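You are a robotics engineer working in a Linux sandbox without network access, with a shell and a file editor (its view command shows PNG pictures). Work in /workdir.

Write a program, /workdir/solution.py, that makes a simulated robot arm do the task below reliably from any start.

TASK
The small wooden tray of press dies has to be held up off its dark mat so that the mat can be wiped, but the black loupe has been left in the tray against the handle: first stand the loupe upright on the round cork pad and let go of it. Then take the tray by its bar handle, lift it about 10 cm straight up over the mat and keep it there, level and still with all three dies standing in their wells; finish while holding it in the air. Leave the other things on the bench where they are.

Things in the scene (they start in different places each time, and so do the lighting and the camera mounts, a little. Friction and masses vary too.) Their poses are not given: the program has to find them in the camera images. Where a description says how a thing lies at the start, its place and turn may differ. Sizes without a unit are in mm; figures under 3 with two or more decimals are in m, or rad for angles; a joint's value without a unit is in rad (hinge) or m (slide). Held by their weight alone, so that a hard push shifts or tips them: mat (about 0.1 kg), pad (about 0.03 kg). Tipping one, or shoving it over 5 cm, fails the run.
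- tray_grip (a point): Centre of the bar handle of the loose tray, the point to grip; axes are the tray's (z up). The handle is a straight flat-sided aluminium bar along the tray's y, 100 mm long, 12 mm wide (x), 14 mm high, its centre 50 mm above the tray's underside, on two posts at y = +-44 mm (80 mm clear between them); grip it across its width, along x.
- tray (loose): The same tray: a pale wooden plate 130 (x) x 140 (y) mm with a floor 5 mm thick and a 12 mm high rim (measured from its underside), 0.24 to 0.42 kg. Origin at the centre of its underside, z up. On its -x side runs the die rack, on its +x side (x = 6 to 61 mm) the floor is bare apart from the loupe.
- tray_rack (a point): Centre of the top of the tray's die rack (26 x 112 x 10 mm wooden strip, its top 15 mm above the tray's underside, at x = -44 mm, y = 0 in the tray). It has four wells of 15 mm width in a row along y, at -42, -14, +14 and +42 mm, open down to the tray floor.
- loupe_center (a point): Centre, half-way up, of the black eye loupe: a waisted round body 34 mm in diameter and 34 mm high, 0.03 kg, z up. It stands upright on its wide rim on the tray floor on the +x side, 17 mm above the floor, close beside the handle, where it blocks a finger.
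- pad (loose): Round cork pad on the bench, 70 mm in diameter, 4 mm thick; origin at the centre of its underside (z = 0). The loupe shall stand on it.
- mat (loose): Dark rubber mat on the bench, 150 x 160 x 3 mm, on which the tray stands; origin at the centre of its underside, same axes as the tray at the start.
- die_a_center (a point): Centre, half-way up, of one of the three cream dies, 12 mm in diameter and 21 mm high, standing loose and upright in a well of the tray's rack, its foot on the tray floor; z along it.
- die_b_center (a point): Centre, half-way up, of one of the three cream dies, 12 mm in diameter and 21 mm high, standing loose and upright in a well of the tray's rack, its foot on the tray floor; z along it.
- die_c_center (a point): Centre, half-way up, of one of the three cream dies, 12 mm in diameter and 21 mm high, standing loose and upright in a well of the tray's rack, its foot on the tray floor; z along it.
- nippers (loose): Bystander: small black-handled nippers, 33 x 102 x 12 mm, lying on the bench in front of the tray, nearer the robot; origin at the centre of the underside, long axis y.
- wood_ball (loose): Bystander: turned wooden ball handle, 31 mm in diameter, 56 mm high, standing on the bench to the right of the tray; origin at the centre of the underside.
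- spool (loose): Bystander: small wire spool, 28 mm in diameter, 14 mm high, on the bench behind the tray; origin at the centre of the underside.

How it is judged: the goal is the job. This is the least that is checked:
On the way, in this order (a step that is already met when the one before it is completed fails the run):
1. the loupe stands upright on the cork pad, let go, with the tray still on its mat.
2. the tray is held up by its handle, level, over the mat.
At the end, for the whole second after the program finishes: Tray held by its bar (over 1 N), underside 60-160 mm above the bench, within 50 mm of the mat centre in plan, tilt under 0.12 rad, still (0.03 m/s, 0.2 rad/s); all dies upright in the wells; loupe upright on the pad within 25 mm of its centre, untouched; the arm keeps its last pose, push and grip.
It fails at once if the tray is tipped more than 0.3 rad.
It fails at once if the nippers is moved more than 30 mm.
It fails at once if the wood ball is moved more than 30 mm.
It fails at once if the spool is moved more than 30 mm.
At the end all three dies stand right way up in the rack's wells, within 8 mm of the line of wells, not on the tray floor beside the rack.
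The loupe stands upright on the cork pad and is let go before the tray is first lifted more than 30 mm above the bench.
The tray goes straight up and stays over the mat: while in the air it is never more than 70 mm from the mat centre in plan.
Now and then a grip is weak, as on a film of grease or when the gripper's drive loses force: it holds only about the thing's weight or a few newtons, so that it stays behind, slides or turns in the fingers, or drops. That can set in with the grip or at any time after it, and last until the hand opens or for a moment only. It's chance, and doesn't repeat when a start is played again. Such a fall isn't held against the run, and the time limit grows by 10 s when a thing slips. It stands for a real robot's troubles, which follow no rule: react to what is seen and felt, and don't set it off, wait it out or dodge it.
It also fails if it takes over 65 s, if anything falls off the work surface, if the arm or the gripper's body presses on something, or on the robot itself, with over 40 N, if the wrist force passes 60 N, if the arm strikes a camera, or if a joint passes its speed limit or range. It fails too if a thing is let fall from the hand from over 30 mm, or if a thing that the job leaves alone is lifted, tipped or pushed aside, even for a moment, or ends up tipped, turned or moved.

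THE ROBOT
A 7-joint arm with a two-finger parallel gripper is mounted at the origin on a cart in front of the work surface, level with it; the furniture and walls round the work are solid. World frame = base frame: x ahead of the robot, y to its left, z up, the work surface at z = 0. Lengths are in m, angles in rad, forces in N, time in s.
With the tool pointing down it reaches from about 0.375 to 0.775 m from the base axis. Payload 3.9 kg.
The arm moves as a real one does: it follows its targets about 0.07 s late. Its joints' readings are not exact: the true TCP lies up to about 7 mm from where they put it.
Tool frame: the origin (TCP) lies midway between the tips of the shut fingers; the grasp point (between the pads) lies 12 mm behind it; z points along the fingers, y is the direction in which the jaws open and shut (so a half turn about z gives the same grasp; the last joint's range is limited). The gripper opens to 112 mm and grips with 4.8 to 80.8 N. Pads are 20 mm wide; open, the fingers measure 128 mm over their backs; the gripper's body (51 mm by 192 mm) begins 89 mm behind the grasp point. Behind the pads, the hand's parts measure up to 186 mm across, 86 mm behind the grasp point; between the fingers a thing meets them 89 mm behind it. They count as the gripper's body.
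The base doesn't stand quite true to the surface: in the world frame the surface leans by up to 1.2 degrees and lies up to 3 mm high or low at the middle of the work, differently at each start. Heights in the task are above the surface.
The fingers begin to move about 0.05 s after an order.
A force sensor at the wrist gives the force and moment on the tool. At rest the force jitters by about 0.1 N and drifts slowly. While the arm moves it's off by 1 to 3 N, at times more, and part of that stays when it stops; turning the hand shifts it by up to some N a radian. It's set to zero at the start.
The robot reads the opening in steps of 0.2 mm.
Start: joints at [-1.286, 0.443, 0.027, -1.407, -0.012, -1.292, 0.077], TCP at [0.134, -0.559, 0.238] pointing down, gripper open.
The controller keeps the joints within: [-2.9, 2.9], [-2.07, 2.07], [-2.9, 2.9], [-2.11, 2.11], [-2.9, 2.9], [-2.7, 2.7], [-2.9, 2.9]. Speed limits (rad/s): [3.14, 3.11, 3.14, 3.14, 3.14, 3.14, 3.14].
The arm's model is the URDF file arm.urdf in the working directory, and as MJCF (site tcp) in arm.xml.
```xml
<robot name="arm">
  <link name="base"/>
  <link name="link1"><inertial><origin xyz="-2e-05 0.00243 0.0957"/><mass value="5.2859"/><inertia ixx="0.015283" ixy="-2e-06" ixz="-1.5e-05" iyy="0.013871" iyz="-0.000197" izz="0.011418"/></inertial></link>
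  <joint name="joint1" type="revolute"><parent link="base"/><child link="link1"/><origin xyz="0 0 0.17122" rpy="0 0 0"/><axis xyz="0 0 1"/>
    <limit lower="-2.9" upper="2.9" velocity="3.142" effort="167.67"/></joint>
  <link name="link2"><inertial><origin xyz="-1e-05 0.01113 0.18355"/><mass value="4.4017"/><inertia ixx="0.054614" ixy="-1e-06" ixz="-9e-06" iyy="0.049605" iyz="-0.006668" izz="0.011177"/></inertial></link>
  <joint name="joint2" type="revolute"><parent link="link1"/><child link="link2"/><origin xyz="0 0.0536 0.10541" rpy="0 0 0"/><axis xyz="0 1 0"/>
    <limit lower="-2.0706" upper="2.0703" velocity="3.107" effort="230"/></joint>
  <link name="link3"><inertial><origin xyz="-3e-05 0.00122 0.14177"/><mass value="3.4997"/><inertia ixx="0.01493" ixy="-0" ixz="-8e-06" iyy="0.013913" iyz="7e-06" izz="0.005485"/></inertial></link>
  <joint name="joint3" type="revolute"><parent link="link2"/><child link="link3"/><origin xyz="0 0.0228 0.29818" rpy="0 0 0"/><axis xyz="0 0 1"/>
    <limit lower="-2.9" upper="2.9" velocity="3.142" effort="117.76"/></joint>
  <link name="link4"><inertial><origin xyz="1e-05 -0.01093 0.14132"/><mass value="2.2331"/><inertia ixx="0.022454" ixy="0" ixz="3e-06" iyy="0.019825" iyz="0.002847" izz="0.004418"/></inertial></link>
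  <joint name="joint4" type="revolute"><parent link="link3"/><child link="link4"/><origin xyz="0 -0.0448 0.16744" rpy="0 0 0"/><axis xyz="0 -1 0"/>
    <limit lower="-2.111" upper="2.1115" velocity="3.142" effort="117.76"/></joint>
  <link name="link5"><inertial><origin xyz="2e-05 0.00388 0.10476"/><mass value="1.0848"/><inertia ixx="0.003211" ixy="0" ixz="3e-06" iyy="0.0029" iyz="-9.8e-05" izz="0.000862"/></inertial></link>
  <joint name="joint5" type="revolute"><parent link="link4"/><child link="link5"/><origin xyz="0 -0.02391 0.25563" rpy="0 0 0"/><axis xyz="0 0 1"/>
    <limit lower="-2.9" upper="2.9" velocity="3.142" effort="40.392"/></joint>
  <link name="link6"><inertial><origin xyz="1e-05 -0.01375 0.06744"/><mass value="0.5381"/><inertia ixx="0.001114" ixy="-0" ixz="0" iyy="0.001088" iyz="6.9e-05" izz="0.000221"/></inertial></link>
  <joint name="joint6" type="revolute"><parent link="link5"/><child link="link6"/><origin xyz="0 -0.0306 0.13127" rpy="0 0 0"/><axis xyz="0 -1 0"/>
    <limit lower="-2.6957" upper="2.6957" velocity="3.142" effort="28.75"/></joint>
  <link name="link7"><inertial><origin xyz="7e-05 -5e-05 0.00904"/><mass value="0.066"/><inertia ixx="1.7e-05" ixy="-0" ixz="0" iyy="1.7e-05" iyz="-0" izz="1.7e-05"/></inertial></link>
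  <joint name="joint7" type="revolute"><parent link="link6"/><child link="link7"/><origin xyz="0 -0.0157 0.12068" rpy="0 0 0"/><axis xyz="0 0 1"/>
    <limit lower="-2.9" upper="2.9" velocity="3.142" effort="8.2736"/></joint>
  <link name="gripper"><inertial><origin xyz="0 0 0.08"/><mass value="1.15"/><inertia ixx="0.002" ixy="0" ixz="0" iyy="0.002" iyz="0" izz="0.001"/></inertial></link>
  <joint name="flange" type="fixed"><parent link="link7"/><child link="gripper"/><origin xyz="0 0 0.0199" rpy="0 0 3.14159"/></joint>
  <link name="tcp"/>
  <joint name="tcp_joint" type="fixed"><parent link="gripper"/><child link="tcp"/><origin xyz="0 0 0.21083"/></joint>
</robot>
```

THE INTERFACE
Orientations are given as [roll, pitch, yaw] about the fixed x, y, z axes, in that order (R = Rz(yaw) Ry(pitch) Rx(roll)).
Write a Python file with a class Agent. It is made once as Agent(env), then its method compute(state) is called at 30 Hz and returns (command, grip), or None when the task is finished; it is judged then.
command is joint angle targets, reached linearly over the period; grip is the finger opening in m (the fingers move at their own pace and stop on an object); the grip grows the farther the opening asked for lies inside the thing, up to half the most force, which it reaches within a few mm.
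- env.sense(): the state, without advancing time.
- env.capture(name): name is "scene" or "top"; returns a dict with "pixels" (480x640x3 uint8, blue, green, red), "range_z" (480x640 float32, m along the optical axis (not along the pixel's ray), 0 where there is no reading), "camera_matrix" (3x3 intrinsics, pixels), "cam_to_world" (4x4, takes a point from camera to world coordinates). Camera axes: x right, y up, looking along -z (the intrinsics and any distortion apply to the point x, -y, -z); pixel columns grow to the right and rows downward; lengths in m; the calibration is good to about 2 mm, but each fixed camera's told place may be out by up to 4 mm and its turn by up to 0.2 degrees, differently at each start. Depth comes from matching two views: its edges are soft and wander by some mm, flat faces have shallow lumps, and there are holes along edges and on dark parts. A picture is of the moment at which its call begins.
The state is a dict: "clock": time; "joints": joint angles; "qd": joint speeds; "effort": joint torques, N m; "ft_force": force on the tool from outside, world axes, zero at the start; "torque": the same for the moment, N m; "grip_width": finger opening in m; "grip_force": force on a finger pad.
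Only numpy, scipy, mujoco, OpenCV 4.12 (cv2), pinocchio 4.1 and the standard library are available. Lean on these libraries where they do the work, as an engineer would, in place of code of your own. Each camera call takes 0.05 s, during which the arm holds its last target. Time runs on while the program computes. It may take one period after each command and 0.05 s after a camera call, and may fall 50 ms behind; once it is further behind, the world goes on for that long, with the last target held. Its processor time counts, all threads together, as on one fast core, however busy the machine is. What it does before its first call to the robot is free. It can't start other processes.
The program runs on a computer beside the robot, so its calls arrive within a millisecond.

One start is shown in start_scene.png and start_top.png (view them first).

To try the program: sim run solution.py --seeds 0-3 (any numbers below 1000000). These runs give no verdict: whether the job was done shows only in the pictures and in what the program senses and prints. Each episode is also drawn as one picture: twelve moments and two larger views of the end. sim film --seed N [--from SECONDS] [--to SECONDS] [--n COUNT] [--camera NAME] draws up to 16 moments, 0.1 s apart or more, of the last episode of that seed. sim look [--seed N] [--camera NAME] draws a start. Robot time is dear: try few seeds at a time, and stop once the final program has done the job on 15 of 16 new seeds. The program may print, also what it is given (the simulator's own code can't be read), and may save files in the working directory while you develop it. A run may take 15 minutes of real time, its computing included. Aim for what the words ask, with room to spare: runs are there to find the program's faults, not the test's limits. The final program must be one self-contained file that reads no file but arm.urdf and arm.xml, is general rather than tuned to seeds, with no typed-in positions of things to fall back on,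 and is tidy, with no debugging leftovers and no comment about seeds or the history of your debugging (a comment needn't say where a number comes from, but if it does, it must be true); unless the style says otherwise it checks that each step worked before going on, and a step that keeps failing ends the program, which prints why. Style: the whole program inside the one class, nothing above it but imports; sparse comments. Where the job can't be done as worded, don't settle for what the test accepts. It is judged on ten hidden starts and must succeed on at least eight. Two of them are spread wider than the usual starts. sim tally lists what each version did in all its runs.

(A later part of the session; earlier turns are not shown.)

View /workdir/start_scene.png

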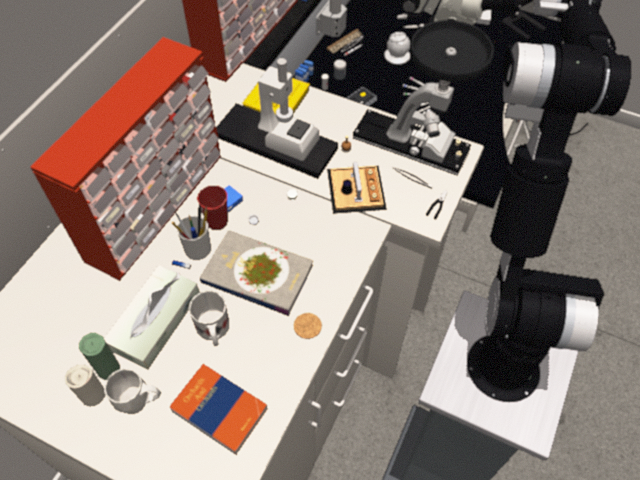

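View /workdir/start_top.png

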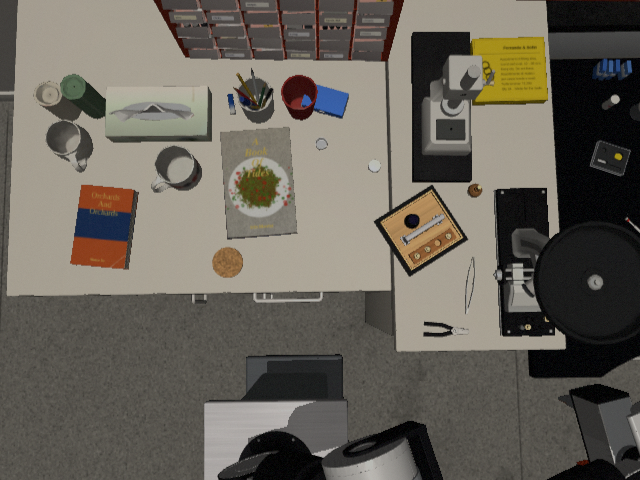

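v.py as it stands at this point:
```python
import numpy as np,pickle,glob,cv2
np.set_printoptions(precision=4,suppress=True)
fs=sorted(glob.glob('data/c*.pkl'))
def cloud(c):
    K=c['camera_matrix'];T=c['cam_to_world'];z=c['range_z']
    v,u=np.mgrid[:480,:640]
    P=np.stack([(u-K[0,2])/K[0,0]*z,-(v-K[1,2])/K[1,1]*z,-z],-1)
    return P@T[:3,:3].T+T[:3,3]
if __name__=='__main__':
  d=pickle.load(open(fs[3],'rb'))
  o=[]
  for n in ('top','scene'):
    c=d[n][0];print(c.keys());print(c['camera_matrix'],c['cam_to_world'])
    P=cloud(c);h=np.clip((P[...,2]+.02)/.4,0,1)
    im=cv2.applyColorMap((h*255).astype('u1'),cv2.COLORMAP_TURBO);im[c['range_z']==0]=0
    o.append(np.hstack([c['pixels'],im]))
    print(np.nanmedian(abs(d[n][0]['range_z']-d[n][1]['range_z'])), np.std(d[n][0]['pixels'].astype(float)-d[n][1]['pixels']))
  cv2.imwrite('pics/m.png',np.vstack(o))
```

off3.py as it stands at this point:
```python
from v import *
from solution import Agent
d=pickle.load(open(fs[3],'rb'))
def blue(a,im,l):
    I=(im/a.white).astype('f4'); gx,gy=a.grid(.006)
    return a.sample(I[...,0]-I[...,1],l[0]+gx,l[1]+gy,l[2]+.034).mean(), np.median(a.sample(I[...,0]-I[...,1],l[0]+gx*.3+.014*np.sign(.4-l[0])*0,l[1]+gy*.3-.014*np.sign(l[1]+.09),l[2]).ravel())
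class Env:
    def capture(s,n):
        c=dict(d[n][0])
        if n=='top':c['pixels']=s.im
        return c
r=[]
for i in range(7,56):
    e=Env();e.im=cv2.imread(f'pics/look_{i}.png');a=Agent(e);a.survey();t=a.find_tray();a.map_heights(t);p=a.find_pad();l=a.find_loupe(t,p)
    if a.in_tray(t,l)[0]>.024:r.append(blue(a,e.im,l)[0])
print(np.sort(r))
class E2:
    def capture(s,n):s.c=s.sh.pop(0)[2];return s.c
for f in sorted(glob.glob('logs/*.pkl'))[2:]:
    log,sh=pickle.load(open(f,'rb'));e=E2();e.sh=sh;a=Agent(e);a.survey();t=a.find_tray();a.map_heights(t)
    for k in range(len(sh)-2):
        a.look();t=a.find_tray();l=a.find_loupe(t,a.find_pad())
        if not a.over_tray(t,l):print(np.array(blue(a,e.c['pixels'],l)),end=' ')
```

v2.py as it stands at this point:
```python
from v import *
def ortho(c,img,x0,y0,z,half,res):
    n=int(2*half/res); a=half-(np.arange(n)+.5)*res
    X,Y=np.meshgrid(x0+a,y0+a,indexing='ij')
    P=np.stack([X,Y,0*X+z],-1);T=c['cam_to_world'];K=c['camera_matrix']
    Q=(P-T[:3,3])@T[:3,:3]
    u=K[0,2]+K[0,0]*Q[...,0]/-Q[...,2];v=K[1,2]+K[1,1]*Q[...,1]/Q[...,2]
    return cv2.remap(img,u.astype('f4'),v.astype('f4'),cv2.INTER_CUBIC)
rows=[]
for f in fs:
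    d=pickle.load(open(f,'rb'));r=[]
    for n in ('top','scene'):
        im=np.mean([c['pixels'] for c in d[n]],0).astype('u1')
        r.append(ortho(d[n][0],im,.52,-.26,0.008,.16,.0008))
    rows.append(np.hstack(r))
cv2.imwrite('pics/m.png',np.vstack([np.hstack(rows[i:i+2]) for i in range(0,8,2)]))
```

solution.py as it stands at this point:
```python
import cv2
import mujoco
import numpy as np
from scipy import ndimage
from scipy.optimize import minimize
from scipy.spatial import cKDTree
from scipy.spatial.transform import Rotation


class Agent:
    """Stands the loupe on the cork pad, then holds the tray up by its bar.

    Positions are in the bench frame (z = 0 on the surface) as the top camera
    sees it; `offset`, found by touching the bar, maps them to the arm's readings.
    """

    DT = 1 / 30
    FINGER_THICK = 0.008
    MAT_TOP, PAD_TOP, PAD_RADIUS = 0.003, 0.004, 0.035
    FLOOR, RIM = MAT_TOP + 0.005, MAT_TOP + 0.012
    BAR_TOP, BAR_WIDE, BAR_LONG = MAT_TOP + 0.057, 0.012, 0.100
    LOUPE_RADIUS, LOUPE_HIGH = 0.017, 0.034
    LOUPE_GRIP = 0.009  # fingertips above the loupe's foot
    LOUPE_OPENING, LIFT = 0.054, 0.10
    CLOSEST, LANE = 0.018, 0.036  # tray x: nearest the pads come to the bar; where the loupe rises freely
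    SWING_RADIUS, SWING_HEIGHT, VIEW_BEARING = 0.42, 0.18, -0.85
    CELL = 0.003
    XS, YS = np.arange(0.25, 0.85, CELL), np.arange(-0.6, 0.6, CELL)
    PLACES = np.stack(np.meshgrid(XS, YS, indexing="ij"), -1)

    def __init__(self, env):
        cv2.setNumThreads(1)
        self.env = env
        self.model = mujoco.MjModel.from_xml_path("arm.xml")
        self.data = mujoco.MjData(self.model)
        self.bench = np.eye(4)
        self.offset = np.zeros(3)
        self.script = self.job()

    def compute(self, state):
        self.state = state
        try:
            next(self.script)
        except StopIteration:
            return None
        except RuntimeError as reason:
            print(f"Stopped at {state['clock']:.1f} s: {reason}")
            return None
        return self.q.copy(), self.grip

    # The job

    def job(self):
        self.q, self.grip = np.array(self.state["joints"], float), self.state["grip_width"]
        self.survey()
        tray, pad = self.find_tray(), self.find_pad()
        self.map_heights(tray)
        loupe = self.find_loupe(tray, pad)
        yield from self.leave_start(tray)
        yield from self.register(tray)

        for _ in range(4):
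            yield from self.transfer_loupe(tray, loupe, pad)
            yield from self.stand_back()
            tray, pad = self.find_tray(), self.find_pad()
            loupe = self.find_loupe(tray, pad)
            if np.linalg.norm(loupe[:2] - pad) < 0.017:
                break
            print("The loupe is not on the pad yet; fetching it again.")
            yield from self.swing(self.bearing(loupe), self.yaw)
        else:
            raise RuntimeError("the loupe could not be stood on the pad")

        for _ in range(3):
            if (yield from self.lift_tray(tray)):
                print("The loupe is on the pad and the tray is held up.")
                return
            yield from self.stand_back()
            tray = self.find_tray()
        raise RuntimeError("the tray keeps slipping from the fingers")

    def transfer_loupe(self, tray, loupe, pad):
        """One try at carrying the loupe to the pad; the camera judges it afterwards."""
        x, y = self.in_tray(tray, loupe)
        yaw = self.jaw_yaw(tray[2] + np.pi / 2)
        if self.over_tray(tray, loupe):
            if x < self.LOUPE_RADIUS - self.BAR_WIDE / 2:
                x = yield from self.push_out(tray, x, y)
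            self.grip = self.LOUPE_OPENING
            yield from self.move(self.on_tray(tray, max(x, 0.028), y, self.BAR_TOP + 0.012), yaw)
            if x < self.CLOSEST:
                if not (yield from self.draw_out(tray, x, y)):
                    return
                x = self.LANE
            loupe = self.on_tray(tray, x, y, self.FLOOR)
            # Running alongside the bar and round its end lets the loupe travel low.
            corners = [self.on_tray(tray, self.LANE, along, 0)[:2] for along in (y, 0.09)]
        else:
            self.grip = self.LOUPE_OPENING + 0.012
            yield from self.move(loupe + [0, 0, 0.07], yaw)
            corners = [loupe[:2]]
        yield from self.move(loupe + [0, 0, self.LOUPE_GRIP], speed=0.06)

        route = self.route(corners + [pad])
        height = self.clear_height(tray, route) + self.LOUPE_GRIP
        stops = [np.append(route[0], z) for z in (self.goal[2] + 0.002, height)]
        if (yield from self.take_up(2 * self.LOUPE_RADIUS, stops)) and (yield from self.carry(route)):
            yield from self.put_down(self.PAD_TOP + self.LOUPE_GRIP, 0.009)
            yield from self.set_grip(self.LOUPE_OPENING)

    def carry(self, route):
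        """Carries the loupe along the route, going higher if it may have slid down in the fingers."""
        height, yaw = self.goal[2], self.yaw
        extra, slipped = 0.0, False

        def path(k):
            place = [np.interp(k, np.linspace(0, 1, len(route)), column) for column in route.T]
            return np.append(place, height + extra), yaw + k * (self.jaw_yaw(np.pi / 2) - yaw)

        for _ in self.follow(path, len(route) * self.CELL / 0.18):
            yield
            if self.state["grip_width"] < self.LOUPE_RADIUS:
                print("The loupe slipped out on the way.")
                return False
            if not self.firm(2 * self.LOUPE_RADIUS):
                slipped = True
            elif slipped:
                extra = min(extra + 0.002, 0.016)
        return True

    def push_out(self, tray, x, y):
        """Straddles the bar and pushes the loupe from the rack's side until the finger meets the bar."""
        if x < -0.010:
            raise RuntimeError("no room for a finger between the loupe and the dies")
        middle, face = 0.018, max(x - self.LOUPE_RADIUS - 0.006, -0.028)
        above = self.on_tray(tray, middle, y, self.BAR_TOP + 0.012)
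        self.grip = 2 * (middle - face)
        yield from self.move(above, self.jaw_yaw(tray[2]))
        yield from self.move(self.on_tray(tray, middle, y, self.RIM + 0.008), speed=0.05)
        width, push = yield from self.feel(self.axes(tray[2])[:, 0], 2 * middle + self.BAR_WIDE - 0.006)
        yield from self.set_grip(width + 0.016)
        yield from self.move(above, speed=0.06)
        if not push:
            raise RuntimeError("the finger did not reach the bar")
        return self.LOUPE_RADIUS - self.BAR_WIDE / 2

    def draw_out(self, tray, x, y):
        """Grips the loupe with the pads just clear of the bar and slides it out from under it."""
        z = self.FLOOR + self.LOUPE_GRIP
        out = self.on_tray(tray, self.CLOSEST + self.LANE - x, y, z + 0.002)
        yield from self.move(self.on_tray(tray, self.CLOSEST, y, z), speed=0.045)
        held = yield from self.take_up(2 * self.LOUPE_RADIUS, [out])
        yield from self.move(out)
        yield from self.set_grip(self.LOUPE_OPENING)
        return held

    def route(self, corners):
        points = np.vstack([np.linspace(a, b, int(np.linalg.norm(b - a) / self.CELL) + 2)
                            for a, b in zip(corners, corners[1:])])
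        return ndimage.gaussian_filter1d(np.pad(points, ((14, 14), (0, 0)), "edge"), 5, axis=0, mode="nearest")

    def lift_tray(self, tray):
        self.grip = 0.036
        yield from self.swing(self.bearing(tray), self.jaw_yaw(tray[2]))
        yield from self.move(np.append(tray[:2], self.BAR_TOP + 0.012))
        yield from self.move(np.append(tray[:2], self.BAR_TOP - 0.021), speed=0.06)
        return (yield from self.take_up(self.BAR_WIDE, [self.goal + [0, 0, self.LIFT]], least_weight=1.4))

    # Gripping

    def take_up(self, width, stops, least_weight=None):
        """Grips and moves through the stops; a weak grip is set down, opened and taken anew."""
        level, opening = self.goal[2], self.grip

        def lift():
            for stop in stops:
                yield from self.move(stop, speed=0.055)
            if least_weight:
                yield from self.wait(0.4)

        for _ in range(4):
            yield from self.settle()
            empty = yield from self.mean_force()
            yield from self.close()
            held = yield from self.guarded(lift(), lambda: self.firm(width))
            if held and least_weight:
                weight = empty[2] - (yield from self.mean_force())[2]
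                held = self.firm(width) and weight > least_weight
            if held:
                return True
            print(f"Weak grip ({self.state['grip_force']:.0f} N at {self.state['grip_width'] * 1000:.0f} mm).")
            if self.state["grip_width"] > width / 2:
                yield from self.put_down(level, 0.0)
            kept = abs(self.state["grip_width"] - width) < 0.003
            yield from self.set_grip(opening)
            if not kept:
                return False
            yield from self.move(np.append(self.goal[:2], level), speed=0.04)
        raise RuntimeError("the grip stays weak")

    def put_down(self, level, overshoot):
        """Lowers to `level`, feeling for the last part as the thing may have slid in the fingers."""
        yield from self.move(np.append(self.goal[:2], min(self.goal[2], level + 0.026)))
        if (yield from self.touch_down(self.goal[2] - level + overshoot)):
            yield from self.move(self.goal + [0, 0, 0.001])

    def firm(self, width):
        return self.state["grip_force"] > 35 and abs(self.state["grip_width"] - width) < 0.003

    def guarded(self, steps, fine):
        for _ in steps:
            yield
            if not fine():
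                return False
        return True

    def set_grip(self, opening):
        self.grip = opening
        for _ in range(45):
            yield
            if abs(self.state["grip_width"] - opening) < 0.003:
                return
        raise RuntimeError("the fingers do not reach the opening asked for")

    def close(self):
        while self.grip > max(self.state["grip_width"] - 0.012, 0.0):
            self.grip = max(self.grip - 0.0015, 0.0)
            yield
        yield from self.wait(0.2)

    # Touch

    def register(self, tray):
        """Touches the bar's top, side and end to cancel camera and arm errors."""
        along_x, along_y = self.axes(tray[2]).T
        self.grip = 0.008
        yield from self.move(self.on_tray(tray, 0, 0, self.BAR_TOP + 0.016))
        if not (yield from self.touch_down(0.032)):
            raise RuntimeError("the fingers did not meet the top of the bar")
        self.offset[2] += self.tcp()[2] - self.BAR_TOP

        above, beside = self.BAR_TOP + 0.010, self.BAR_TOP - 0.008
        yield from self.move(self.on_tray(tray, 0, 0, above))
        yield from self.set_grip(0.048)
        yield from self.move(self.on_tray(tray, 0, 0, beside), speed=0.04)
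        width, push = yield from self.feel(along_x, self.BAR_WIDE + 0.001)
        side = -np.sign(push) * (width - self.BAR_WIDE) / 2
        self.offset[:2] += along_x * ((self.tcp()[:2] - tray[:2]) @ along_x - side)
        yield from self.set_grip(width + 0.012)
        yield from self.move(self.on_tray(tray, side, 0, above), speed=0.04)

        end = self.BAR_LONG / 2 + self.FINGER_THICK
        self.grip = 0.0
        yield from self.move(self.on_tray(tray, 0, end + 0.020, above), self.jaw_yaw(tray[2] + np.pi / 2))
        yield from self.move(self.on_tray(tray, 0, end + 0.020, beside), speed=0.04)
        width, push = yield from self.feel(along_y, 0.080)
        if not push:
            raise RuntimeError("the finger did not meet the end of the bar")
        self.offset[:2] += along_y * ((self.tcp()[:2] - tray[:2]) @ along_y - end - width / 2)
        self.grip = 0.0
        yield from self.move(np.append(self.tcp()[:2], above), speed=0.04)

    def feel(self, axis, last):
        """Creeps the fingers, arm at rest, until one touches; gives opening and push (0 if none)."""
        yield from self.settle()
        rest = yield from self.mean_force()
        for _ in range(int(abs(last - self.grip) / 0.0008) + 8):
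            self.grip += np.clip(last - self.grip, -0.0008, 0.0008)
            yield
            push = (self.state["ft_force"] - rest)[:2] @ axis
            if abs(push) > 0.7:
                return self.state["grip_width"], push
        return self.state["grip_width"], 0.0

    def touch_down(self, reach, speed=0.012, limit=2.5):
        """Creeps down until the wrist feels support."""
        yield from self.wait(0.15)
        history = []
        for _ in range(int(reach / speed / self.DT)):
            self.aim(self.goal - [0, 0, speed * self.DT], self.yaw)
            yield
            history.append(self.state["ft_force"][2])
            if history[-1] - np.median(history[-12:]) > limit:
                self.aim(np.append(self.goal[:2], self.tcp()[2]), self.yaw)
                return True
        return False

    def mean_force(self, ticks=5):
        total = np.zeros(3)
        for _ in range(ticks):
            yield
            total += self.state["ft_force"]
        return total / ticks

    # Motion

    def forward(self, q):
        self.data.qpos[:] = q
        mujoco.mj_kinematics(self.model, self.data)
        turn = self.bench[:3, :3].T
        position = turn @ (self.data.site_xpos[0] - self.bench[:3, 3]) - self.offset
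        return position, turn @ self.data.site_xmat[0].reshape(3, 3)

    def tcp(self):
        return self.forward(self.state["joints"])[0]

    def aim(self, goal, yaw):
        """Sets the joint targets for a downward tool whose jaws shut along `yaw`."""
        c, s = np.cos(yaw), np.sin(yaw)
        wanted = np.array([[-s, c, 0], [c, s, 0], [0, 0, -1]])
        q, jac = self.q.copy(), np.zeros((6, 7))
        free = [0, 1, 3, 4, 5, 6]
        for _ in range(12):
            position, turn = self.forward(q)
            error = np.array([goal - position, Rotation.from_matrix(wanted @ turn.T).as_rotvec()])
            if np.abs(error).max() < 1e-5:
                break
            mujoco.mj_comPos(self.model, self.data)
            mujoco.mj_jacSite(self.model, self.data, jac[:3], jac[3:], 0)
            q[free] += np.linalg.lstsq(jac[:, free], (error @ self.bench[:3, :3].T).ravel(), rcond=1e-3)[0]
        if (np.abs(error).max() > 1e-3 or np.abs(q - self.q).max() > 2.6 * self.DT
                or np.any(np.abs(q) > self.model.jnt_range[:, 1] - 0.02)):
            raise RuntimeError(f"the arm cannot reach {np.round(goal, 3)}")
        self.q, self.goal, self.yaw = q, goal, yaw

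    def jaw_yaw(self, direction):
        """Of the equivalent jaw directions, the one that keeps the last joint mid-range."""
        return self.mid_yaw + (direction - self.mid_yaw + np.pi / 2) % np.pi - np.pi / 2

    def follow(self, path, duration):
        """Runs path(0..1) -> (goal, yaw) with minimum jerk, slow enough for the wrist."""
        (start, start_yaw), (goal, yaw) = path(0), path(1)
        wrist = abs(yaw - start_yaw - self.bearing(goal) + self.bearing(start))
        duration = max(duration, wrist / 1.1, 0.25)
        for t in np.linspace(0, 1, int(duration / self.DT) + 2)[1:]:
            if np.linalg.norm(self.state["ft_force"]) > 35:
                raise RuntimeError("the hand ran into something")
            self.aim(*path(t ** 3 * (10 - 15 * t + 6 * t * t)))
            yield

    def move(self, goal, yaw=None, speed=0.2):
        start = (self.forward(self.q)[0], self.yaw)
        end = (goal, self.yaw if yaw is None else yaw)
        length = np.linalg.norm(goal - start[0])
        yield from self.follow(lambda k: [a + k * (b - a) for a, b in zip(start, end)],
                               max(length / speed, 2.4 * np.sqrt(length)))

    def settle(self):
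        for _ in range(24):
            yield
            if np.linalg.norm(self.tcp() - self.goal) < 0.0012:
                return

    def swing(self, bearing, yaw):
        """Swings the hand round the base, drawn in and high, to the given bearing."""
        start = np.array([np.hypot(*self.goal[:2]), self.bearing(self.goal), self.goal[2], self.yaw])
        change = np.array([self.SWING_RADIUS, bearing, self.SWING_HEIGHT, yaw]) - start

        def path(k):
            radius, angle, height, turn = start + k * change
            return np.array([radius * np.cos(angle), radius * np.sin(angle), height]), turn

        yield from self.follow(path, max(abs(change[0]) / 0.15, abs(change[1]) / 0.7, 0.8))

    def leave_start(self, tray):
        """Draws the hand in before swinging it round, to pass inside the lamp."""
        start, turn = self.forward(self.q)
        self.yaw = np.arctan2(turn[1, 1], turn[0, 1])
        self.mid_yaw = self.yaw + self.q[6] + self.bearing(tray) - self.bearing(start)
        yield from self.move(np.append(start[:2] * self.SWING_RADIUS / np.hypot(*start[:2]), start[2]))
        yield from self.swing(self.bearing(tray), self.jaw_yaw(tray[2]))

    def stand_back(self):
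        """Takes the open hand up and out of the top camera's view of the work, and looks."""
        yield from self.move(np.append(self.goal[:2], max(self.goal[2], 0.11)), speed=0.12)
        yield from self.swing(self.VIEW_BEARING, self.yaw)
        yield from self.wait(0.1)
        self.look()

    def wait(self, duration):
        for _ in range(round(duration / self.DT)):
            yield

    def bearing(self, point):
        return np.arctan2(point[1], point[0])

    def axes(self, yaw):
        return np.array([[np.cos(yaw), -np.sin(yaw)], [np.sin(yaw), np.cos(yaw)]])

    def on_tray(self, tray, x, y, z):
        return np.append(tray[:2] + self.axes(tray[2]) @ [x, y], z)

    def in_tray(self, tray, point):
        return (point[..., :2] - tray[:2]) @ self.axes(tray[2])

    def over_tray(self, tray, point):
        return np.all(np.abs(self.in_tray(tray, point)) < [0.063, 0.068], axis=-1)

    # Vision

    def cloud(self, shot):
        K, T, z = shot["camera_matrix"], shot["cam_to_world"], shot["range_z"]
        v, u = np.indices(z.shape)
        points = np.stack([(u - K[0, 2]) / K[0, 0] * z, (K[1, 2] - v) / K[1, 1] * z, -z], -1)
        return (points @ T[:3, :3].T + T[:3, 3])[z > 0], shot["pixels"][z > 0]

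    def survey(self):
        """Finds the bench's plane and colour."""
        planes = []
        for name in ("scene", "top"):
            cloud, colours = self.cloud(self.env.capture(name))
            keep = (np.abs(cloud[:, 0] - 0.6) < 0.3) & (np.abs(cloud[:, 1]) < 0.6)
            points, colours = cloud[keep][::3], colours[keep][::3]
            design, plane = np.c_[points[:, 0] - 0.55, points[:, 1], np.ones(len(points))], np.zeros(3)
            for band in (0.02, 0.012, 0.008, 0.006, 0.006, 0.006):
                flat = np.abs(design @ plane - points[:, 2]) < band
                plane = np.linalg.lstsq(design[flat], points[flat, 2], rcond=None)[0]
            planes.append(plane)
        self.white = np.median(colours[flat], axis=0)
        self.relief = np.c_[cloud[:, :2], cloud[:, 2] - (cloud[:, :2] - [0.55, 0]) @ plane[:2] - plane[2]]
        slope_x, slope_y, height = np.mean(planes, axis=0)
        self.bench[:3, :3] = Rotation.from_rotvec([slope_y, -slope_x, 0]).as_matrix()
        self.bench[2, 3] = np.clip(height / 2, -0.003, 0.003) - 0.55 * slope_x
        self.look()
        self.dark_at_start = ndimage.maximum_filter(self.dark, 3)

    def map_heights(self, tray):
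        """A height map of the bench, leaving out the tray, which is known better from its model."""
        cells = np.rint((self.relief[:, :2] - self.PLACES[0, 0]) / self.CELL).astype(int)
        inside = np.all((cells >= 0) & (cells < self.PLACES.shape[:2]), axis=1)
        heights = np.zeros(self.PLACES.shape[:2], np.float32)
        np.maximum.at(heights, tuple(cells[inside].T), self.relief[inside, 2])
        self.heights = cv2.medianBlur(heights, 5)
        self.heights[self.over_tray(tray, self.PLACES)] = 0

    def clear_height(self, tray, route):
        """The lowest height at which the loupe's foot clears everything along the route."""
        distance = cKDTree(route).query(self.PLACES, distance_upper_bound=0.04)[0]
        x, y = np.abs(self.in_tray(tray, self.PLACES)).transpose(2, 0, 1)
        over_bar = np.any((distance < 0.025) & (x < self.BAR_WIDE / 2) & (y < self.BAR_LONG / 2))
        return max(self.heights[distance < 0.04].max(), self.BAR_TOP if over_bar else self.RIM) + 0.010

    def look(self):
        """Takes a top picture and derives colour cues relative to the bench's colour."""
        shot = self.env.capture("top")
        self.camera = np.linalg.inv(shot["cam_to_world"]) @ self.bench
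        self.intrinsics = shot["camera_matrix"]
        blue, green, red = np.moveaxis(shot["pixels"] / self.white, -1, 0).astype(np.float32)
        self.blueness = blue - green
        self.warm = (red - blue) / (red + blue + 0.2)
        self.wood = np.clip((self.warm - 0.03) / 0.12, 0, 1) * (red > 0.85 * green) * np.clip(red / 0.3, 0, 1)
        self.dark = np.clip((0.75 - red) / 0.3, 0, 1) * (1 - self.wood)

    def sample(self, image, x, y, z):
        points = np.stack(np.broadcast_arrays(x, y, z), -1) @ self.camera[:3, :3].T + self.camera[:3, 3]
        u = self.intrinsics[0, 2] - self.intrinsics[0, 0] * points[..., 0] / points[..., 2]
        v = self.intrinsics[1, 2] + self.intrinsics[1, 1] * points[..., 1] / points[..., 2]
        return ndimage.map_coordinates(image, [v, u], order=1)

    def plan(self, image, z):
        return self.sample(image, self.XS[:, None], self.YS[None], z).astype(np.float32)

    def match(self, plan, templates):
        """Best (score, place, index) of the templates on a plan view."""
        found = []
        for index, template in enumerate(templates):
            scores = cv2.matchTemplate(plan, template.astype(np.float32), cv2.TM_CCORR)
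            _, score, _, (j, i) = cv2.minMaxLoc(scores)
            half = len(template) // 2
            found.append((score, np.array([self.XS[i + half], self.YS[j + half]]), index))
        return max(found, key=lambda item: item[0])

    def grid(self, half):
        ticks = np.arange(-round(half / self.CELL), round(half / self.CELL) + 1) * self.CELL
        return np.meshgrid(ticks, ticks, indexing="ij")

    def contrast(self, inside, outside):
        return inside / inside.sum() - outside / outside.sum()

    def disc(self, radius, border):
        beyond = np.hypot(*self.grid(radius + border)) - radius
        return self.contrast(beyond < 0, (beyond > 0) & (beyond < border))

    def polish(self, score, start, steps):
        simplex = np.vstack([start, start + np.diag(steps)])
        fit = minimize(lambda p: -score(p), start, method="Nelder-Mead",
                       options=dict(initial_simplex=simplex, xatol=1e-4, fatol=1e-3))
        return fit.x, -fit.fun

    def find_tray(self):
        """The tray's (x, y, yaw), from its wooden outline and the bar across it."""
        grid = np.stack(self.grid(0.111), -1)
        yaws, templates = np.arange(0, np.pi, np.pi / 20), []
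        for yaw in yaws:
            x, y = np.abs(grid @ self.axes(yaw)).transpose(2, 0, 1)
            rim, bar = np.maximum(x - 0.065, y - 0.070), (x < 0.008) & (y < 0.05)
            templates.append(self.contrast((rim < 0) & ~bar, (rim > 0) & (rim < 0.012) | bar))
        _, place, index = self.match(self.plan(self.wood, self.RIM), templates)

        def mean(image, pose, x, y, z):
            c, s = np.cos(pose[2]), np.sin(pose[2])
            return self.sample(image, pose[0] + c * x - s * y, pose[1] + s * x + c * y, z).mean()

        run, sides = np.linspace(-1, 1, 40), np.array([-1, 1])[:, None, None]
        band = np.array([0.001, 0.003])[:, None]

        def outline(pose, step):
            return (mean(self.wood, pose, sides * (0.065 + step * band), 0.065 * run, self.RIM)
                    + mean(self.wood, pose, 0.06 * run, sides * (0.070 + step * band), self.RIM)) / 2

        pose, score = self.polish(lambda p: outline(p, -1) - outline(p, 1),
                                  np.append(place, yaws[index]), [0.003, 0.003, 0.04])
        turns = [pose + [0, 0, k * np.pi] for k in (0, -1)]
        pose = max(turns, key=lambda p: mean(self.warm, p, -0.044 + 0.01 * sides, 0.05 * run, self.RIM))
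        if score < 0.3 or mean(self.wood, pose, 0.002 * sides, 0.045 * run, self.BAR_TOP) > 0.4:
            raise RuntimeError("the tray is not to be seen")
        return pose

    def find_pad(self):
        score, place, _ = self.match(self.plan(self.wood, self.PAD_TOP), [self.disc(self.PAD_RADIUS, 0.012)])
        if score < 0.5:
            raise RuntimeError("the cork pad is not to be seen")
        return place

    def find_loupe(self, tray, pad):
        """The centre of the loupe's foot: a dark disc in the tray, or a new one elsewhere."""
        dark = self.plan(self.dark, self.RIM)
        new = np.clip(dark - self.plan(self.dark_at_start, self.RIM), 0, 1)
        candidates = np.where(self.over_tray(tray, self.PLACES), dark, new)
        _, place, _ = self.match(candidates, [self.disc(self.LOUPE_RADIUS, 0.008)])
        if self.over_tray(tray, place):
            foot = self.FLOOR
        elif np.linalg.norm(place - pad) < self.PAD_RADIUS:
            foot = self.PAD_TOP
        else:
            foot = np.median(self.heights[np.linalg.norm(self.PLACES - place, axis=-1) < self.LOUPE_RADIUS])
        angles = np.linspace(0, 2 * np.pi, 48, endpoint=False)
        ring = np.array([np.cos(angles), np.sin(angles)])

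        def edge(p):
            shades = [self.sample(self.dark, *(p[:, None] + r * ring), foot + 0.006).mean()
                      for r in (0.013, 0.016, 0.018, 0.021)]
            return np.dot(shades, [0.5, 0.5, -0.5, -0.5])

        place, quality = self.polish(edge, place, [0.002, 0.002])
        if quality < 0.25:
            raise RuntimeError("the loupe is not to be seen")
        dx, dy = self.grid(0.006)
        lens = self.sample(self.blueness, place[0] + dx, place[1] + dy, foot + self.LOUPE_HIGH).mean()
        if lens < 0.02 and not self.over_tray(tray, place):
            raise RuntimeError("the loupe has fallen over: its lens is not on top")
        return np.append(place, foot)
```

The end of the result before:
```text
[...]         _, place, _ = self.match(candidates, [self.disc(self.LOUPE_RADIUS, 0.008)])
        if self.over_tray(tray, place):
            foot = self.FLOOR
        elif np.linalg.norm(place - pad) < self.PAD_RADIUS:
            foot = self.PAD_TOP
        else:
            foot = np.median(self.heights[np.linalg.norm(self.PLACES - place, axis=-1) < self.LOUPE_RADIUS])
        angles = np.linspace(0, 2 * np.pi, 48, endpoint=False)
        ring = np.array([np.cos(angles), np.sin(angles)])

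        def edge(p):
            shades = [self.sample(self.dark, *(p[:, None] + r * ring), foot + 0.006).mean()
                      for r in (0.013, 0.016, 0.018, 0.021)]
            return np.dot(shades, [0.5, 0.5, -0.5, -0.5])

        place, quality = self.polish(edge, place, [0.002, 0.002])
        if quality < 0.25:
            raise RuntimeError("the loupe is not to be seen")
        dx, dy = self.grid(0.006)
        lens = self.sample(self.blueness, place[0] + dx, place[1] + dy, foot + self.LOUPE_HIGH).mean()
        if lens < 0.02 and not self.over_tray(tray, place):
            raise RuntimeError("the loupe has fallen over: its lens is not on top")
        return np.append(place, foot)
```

```bash
cd /workdir; python - <<'E'
s=open('solution.py').read()
def R(a,b):
    global s
    assert a in s,a
    s=s.replace(a,b)
a=s.index("        dark = self.plan(self.dark, self.RIM)");b=s.index("        if self.over_tray(tray, place):\n            foot")
s=s[:a]+'''        disc = [self.disc(self.LOUPE_RADIUS, 0.008)]
        x, y = self.in_tray(tray, self.PLACES).transpose(2, 0, 1)
        floor = (x > -0.016) & (x < 0.047) & (np.abs(y) < 0.052)
        new = np.clip(self.plan(self.dark, self.RIM) - self.plan(self.dark_at_start, self.RIM), 0, 1)
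        found = [self.match(1 - self.plan(self.wood, self.RIM), disc, floor), self.match(new, disc)]
        place = max(found, key=lambda item: item[0])[1]
'''+s[b:]
a=s.index("    def match");b=s.index("    def grid")
s=s[:a]+'''    def match(self, plan, templates, allowed=True):
        """Best (score, place, index) of the templates on a plan view."""
        scores = allowed * np.array([cv2.filter2D(plan, -1, template) for template in templates])
        index, i, j = np.unravel_index(scores.argmax(), scores.shape)
        return scores[index, i, j], self.PLACES[i, j], index

'''+s[b:]
R("a dark disc in the tray, or a new one elsewhere","a disc hiding the tray's floor, or a new dark one elsewhere")
R("if abs(push) > 0.7:",'if abs(push) > 0.7 and self.state["grip_force"] > 0.1:')
# keep the route helper with the other motion helpers
a=s.index("    def route(");b=s.index("    def lift_tray");r=s[a:b];s=s[:a]+s[b:]
R("    def settle(self):",r+"    def settle(self):")
open('solution.py','w').write(s)
E
cat > off4.py <<'E'
from v import *
from solution import Agent as A
import time
class Agent(A):
    def match(s,plan,t,allowed=True):
        r=super().match(plan,t,allowed)
        far=np.linalg.norm(s.PLACES-r[1],axis=-1)>(.022 if len(t)==1 and len(t[0])<25 else .06)
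        s.m.append((r[0],super().match(plan,t,allowed&far)[0]));return r
d=pickle.load(open(fs[3],'rb'))
class Env:
    def capture(s,n):
        c=dict(d[n][0])
        if n=='top':c['pixels']=s.im
        return c
r=[];X=[]
for i in range(1,56):
    e=Env();e.im=cv2.imread(f'pics/look_{i}.png');a=Agent(e);a.m=[];a.survey();t=a.find_tray();a.map_heights(t);p=a.find_pad();l=a.find_loupe(t,p)
    r.append(np.ravel(a.m));X.append(a.in_tray(t,l)[0]*1000)
r=np.array(r);print('tray,2nd,pad,2nd,intray,2nd,new,2nd\n',r.min(0),'\n',r.max(0),np.round(np.sort(X)),(r[:,4]-r[:,5]).min())
class E2:
    def capture(s,n):s.c=s.sh.pop(0)[2];return s.c
r=[];N=[];M=[]
for f in sorted(glob.glob('logs/*.pkl'))[2:]:
    log,sh=pickle.load(open(f,'rb'));e=E2();e.sh=sh;a=Agent(e);a.m=[];a.survey();t=a.find_tray();a.map_heights(t)
    for k in range(len(sh)-2):
        a.m=[];a.look();t=a.find_tray();l=a.find_loupe(t,a.find_pad())
        if not a.over_tray(t,l):r.append(np.ravel(a.m))
        else:print('in',np.ravel(a.m))
    z=[]
    for l in log:
        if l[5] and 'touch_down' in l[5][-1]: z.append(l[0]['ft_force'][2])
        elif z:
            v=[z[i]-np.median(z[max(0,i-11):i+1]) for i in range(len(z)-3)]
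            if v:N.append(max(v))
            z=[]
r=np.array(r);print(r.min(0),'\n',r.max(0));print('touch noise',np.sort(N)[-6:])
E
python off4.py
```

```text
Traceback (most recent call last):
  File "/workdir/off4.py", line 17, in <module>
    e=Env();e.im=cv2.imread(f'pics/look_{i}.png');a=Agent(e);a.m=[];a.survey();t=a.find_tray();a.map_heights(t);p=a.find_pad();l=a.find_loupe(t,p)
                                                                                                                                 ~~~~~~~~~~~~^^^^^
  File "/workdir/solution.py", line 545, in find_loupe
    raise RuntimeError("the loupe is not to be seen")
RuntimeError: the loupe is not to be seen
```

```bash
cd /workdir; sed -i 's/l=a.find_loupe(t,p)$/l=fl(a,t,p,i)/' off4.py; sed -i 's/^r=\[\];X=\[\]/def fl(a,t,p,i):\n    try:return a.find_loupe(t,p)\n    except RuntimeError as x:print(i,x,t,np.ravel(a.m));return np.zeros(3)\nr=[];X=[]/' off4.py; python off4.py
```

```text
51 the loupe is not to be seen [ 0.6047 -0.3048 -0.3966] [0.6263 0.3852 0.9288 0.6056 0.5472 0.476  0.     0.    ]
tray,2nd,pad,2nd,intray,2nd,new,2nd
 [0.6263 0.3711 0.9088 0.5976 0.5472 0.435  0.     0.    ] 
 [0.877  0.4208 0.9496 0.7742 0.8554 0.5468 0.     0.    ] [-676.    5.    6.    8.    8.    9.    9.   11.   13.   13.   14.   15.
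   15.   15.   15.   16.   16.   25.   27.   28.   28.   28.   28.   28.
   29.   29.   29.   29.   29.   30.   30.   30.   31.   31.   31.   31.
   31.   31.   31.   31.   31.   32.   32.   32.   32.   33.   33.   33.
   33.   34.   34.   34.   35.   35.   36.] 0.059262633
in [0.7593 0.3956 0.9411 0.602  0.6957 0.4852 0.416  0.3582]
in [0.7639 0.3956 0.9416 0.6026 0.6945 0.4861 0.4608 0.3402]
in [0.813  0.3938 0.9325 0.609  0.6861 0.4764 0.503  0.3988]
in [0.7951 0.3942 0.9322 0.6076 0.6899 0.4803 0.5639 0.3891]
in [0.7884 0.3939 0.9326 0.6083 0.6825 0.4826 0.6227 0.3849]
in [0.775  0.3942 0.9321 0.6085 0.6925 0.4751 0.6449 0.3801]
[0.6395 0.3868 0.6938 0.5993 0.452  0.4302 0.8121 0.3093] 
 [0.8651 0.3993 0.9277 0.6159 0.5627 0.5041 0.8779 0.5869]
touch noise [0.6059 0.6606 0.6888 0.7824 0.8493 1.0796]
```

```bash
cd /workdir; python - <<'E'
s=open('solution.py').read()
def R(a,b):
    global s
    assert a in s,a
    s=s.replace(a,b)
R('''        new = np.clip(self.plan(self.dark, self.RIM) - self.plan(self.dark_at_start, self.RIM), 0, 1)
        found = [self.match(1 - self.plan(self.wood, self.RIM), disc, floor), self.match(new, disc)]
''','''        dark, bare = self.plan(self.dark, self.RIM), self.plan(self.wood, self.RIM)
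        new = np.clip(dark - self.plan(self.dark_at_start, self.RIM), 0, 1)
        found = [self.match((dark + 1 - bare) / 2, disc, floor), self.match(new, disc)]
''')
R('''    def find_pad(self):
        score, place, _ = self.match(self.plan(self.wood, self.PAD_TOP), [self.disc(self.PAD_RADIUS, 0.012)])
''','''    def find_pad(self, tray):
        on_bench = (self.heights < 0.018) & (np.linalg.norm(self.PLACES - tray[:2], axis=-1) > 0.09)
        score, place, _ = self.match(self.plan(self.wood, self.PAD_TOP), [self.disc(self.PAD_RADIUS, 0.012)], on_bench)
''')
R('''        tray, pad = self.find_tray(), self.find_pad()
        self.map_heights(tray)
''','''        tray = self.find_tray()
        self.map_heights(tray)
        pad = self.find_pad(tray)
''')
R('''            tray, pad = self.find_tray(), self.find_pad()
''','''            tray = self.find_tray()
            pad = self.find_pad(tray)
''')
open('solution.py','w').write(s)
E
sed -i 's/find_pad()/find_pad(t)/g' off4.py; python off4.py; python - <<'E'
import sys;sys.argv=['']
exec(open('/workdir/off4.py').read().split("r=[];X=[]")[0])
class E2:
    def capture(s,n):return s.sh.pop(0)[2]
H=[]
for f in sorted(glob.glob('logs/*.pkl')):
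    log,sh=pickle.load(open(f,'rb'));e=E2();e.sh=sh;a=Agent(e);a.m=[];a.survey();t=a.find_tray();a.map_heights(t);p=a.find_pad(t)
    H.append((a.heights[np.linalg.norm(a.PLACES-p,axis=-1)<.01].max(),a.heights[np.linalg.norm(a.PLACES-[.63,.04],axis=-1)<.03].min(),*a.m[-1]))
print(np.min(H,0),np.max(H,0))
E
```

```text
tray,2nd,pad,2nd,intray,2nd,new,2nd
 [0.6263 0.3711 0.9088 0.3627 0.4786 0.2308 0.     0.    ] 
 [0.877  0.4208 0.9496 0.7335 0.8556 0.3636 0.     0.    ] [ 5.  6.  8.  8.  9.  9. 11. 13. 13. 14. 15. 15. 15. 15. 16. 16. 25. 27.
 28. 28. 28. 28. 28. 29. 29. 29. 29. 29. 30. 30. 30. 31. 31. 31. 31. 31.
 31. 31. 31. 32. 32. 32. 32. 32. 33. 33. 33. 33. 34. 34. 34. 34. 35. 35.
 36.] 0.123185456
in [0.7593 0.3956 0.9411 0.3823 0.646  0.2795 0.416  0.3582]
in [0.7639 0.3956 0.9416 0.4202 0.6556 0.2855 0.4608 0.3402]
in [0.813  0.3938 0.9325 0.4857 0.6786 0.2674 0.503  0.3988]
in [0.7951 0.3942 0.9322 0.4846 0.6659 0.2689 0.5639 0.3891]
in [0.7884 0.3939 0.9326 0.4849 0.676  0.2706 0.6227 0.3849]
in [0.775  0.3942 0.9321 0.484  0.6658 0.2683 0.6449 0.3801]
[0.6395 0.3868 0.6938 0.4208 0.2639 0.2323 0.8121 0.3093] 
 [0.8651 0.3993 0.9277 0.5143 0.3655 0.3493 0.8779 0.5869]
touch noise [0.6059 0.6606 0.6888 0.7824 0.8493 1.0796]
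[0.002  0.0267 0.9155 0.3768] [0.0105 0.0326 0.9483 0.5133]
```

```bash
cd /workdir; awk 'length>120' solution.py; sim run solution.py --seeds 100-107 > f1.txt; sed 's/peaks (.*limit)//' f1.txt | grep -v printed; cat > mont.py <<'E'
import re,sys,cv2,numpy as np
P=re.findall(r'seed (\d+) drawn, picture: (\S+)',open(sys.argv[1]).read())
I=[cv2.putText(cv2.resize(cv2.imread(p)[675:][90:370,680:1080],None,fx=1.25,fy=1.25,interpolation=cv2.INTER_CUBIC),s,(5,25),0,.8,(0,0,255),2) for s,p in P]
I+=[0*I[0]]*(-len(I)%3)
cv2.imwrite('pics/m.png',np.vstack([np.hstack(I[i:i+3]) for i in range(0,len(I),3)]))
E
python mont.py f1.txt
```

View /workdir/pics/m.png

```text
seed 100: ran (32.86 s, 0.86 s of it while the program computed)
  : {'wrist_N': 12.84, 'joint_speed': 0.64}
    The loupe is on the pad and the tray is held up.
seed 101: ran (34.7 s, 0.87 s of it while the program computed)
  : {'wrist_N': 20.27, 'joint_speed': 0.65}
    The loupe is on the pad and the tray is held up.
seed 102: ran (36.82 s, 0.85 s of it while the program computed)
  : {'wrist_N': 13.85, 'joint_speed': 0.65}
    The loupe is on the pad and the tray is held up.
seed 103: ran (35.19 s, 0.86 s of it while the program computed)
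  : {'wrist_N': 20.26, 'joint_speed': 0.65}
    The loupe is on the pad and the tray is held up.
seed 104: ran (33.23 s, 0.73 s of it while the program computed)
  : {'wrist_N': 17.88, 'joint_speed': 0.65}
    The loupe is on the pad and the tray is held up.
seed 105: ran (39.04 s, 1.01 s of it while the program computed)
  : {'wrist_N': 15.74, 'joint_speed': 0.64}
    The loupe is on the pad and the tray is held up.
seed 106: ran (34.54 s, 1.01 s of it while the program computed)
  : {'wrist_N': 21.87, 'joint_speed': 0.64}
    Weak grip (1 N at 34 mm).
    The loupe is on the pad and the tray is held up.
seed 107: ran (41.14 s, 0.94 s of it while the program computed)
  : {'wrist_N': 21.21, 'joint_speed': 0.65}
    Weak grip (1 N at 34 mm).
    Weak grip (7 N at 12 mm).
    The loupe is on the pad and the tray is held up.
seed 100 drawn, picture: /workdir/pics/film_38_100.png
seed 101 drawn, picture: /workdir/pics/film_38_101.png
seed 102 drawn, picture: /workdir/pics/film_38_102.png
seed 103 drawn, picture: /workdir/pics/film_38_103.png
seed 104 drawn, picture: /workdir/pics/film_38_104.png
seed 105 drawn, picture: /workdir/pics/film_38_105.png
seed 106 drawn, picture: /workdir/pics/film_38_106.png
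seed 107 drawn, picture: /workdir/pics/film_38_107.png
8 run
```

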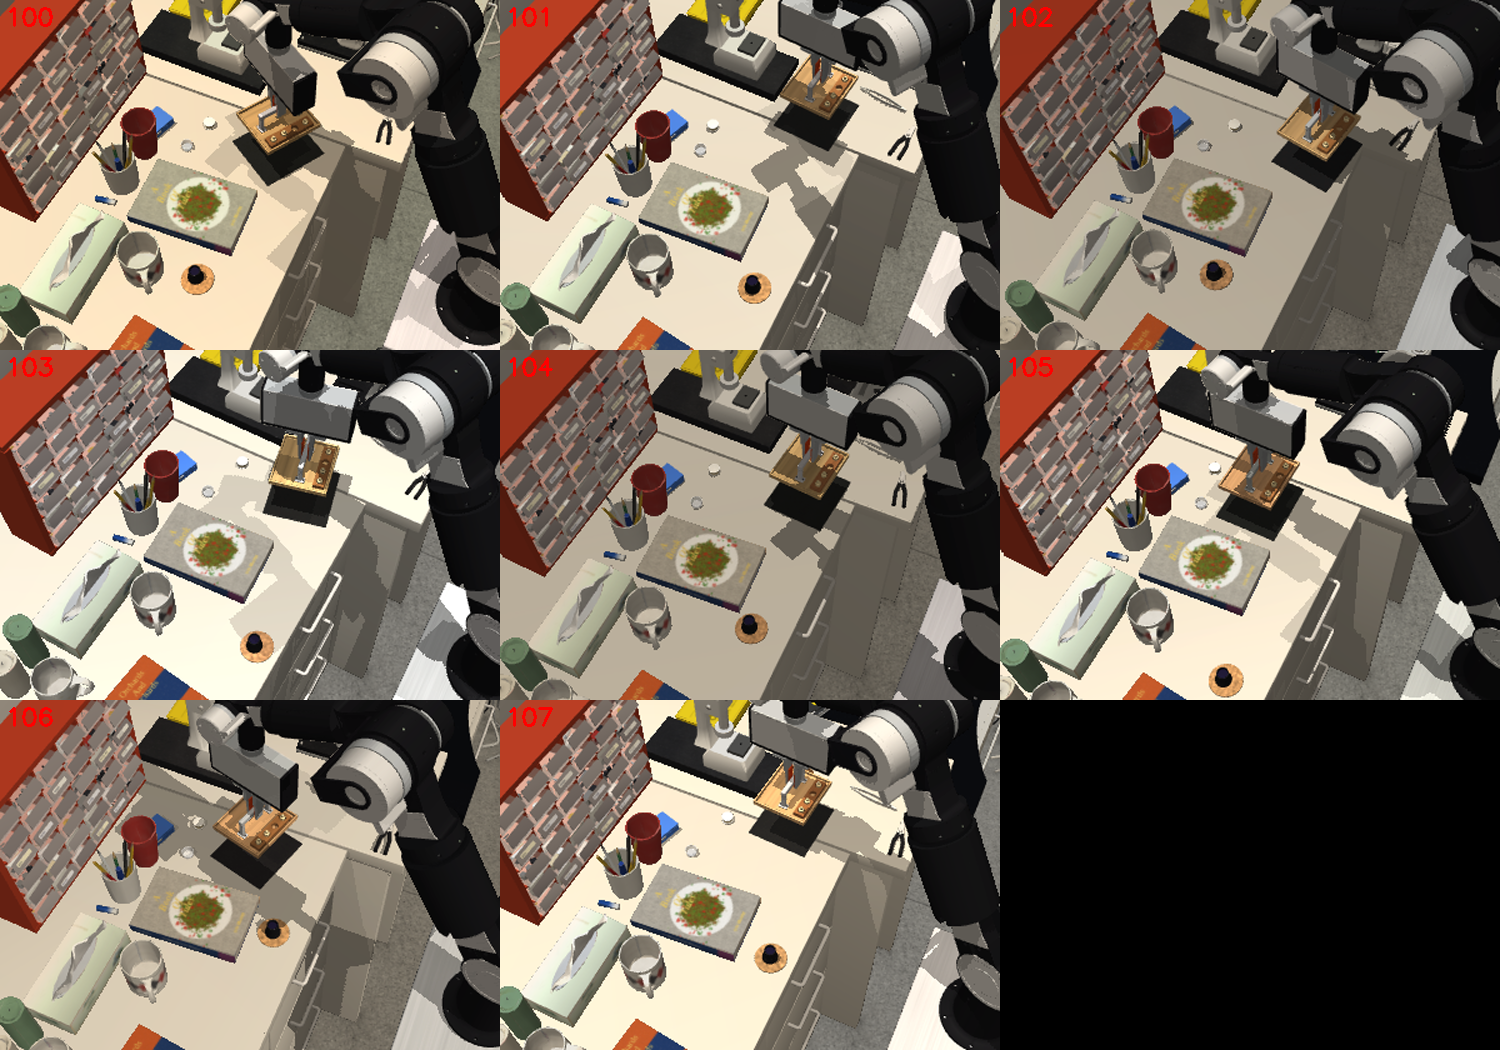

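```bash
cd /workdir; sim run solution.py --seeds 108-115 > f2.txt; sed 's/peaks (.*limit)//' f2.txt | grep -v "printed\|drawn"; python mont.py f2.txt
```

View /workdir/pics/m.png

```text
seed 108: ran (37.23 s, 0.86 s of it while the program computed)
  : {'wrist_N': 17.16, 'joint_speed': 0.65}
    Weak grip (29 N at 12 mm).
    The loupe is on the pad and the tray is held up.
seed 109: ran (33.45 s, 0.85 s of it while the program computed)
  : {'wrist_N': 16.68, 'joint_speed': 0.65}
    The loupe is on the pad and the tray is held up.
seed 110: ran (34.16 s, 0.82 s of it while the program computed)
  : {'wrist_N': 14.47, 'joint_speed': 0.65}
    The loupe is on the pad and the tray is held up.
seed 111: ran (34.18 s, 0.85 s of it while the program computed)
  : {'wrist_N': 18.82, 'joint_speed': 0.65}
    The loupe is on the pad and the tray is held up.
seed 112: ran (32.49 s, 0.86 s of it while the program computed)
  : {'wrist_N': 21.43, 'joint_speed': 0.65}
    The loupe is on the pad and the tray is held up.
seed 113: ran (33.1 s, 0.7 s of it while the program computed)
  : {'wrist_N': 20.49, 'joint_speed': 0.65}
    The loupe is on the pad and the tray is held up.
seed 114: ran (42.24 s, 0.71 s of it while the program computed)
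  : {'wrist_N': 15.05, 'joint_speed': 0.64}
    The loupe is on the pad and the tray is held up.
seed 115: ran (37.45 s, 0.85 s of it while the program computed)
  : {'wrist_N': 17.87, 'joint_speed': 0.64}
    The loupe is on the pad and the tray is held up.
8 run
```

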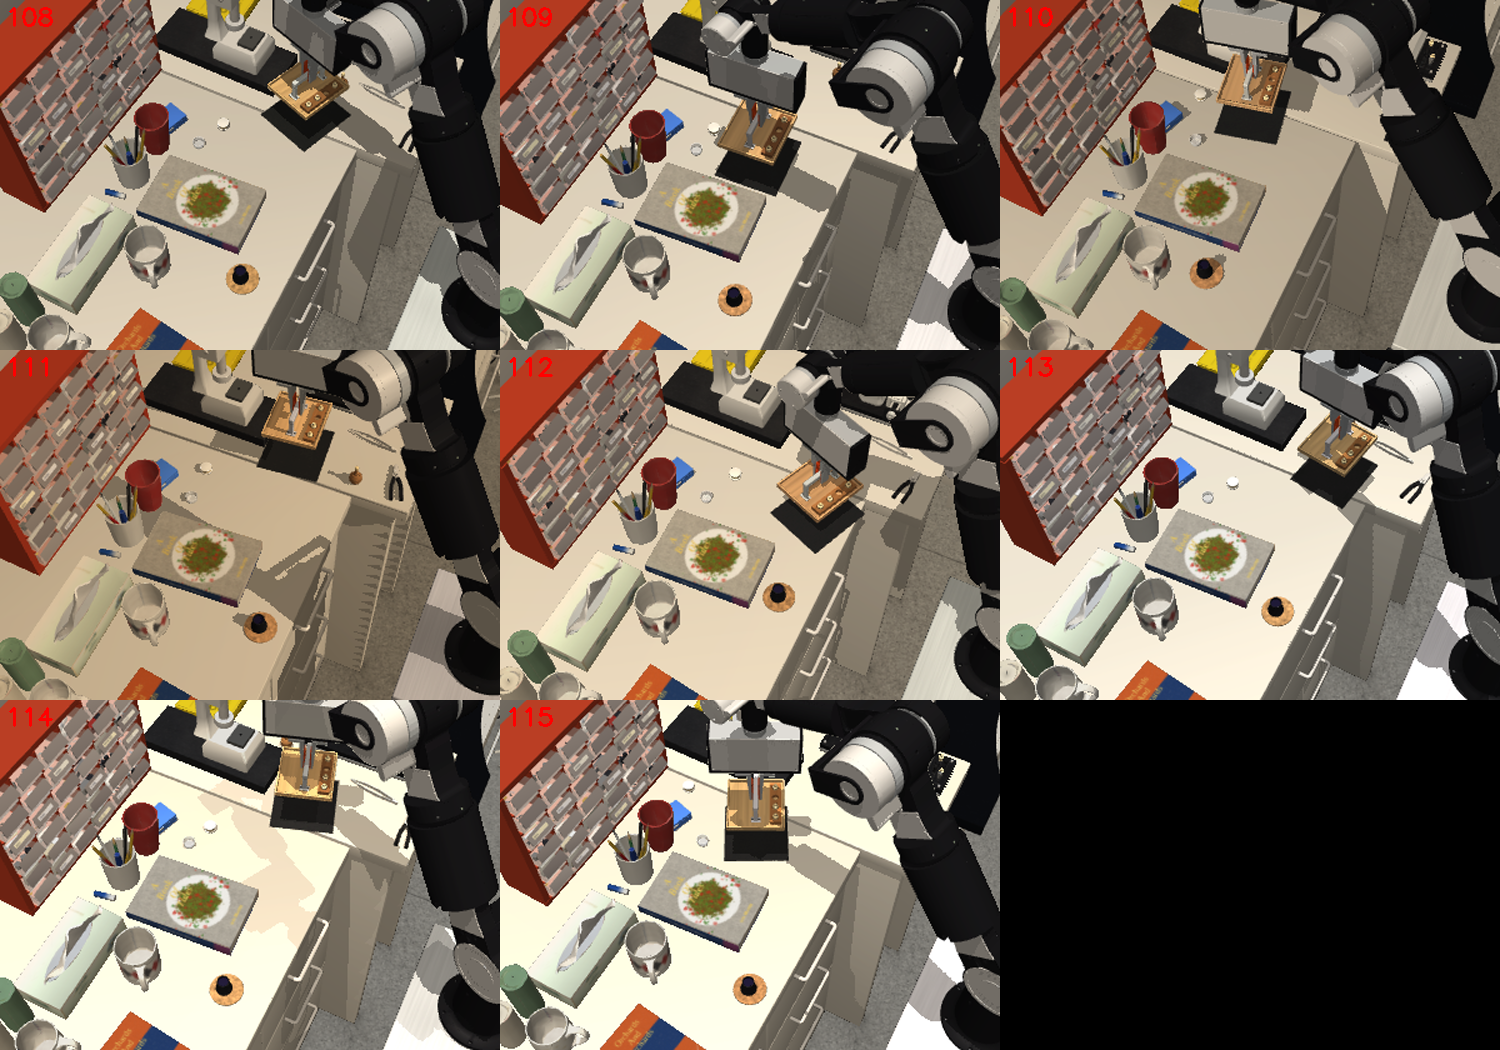

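```bash
cd /workdir; sim tally | tail -30; grep -n "dbg\|seed\|pickle" solution.py; wc -l solution.py
```

```text
version 1, cap.py: 8 runs, on seeds 0-7; peak wrist force 0 N, highest fall 0 mm, largest shift of a thing to be left alone 0 mm
version 2, dev.py: 2 runs, on seeds 2-3; peak wrist force 12 N, highest fall 0 mm, largest shift of a thing to be left alone 0 mm
version 3, dev.py: 2 runs, on seeds 2,6; peak wrist force 17 N, highest fall 0 mm, largest shift of a thing to be left alone 0 mm
version 4, dev.py: 4 runs, on seeds 2,11,20,33; peak wrist force 22 N, highest fall 0 mm, largest shift of a thing to be left alone 0 mm
version 5, exp.py: 1 runs, on seeds 11; peak wrist force 16 N, highest fall 0 mm, largest shift of a thing to be left alone 0 mm
version 6, dev.py: 4 runs, on seeds 11-12,48,56; peak wrist force 18 N, highest fall 0 mm, largest shift of a thing to be left alone 0 mm
version 7, dev.py: 4 runs, on seeds 12,39,54,56; peak wrist force 20 N, highest fall 0 mm, largest shift of a thing to be left alone 0 mm
version 8, dev.py: 3 runs, on seeds 1,4-5; peak wrist force 27 N, highest fall 20 mm, largest shift of a thing to be left alone 0 mm
version 9, dev.py: 2 runs, on seeds 0,7; peak wrist force 19 N, highest fall 0 mm, largest shift of a thing to be left alone 0 mm
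version 10, solution.py as it stands: 16 runs, on seeds 100-115; peak wrist force 22 N, highest fall 0 mm, largest shift of a thing to be left alone 0 mm
554 solution.py
```

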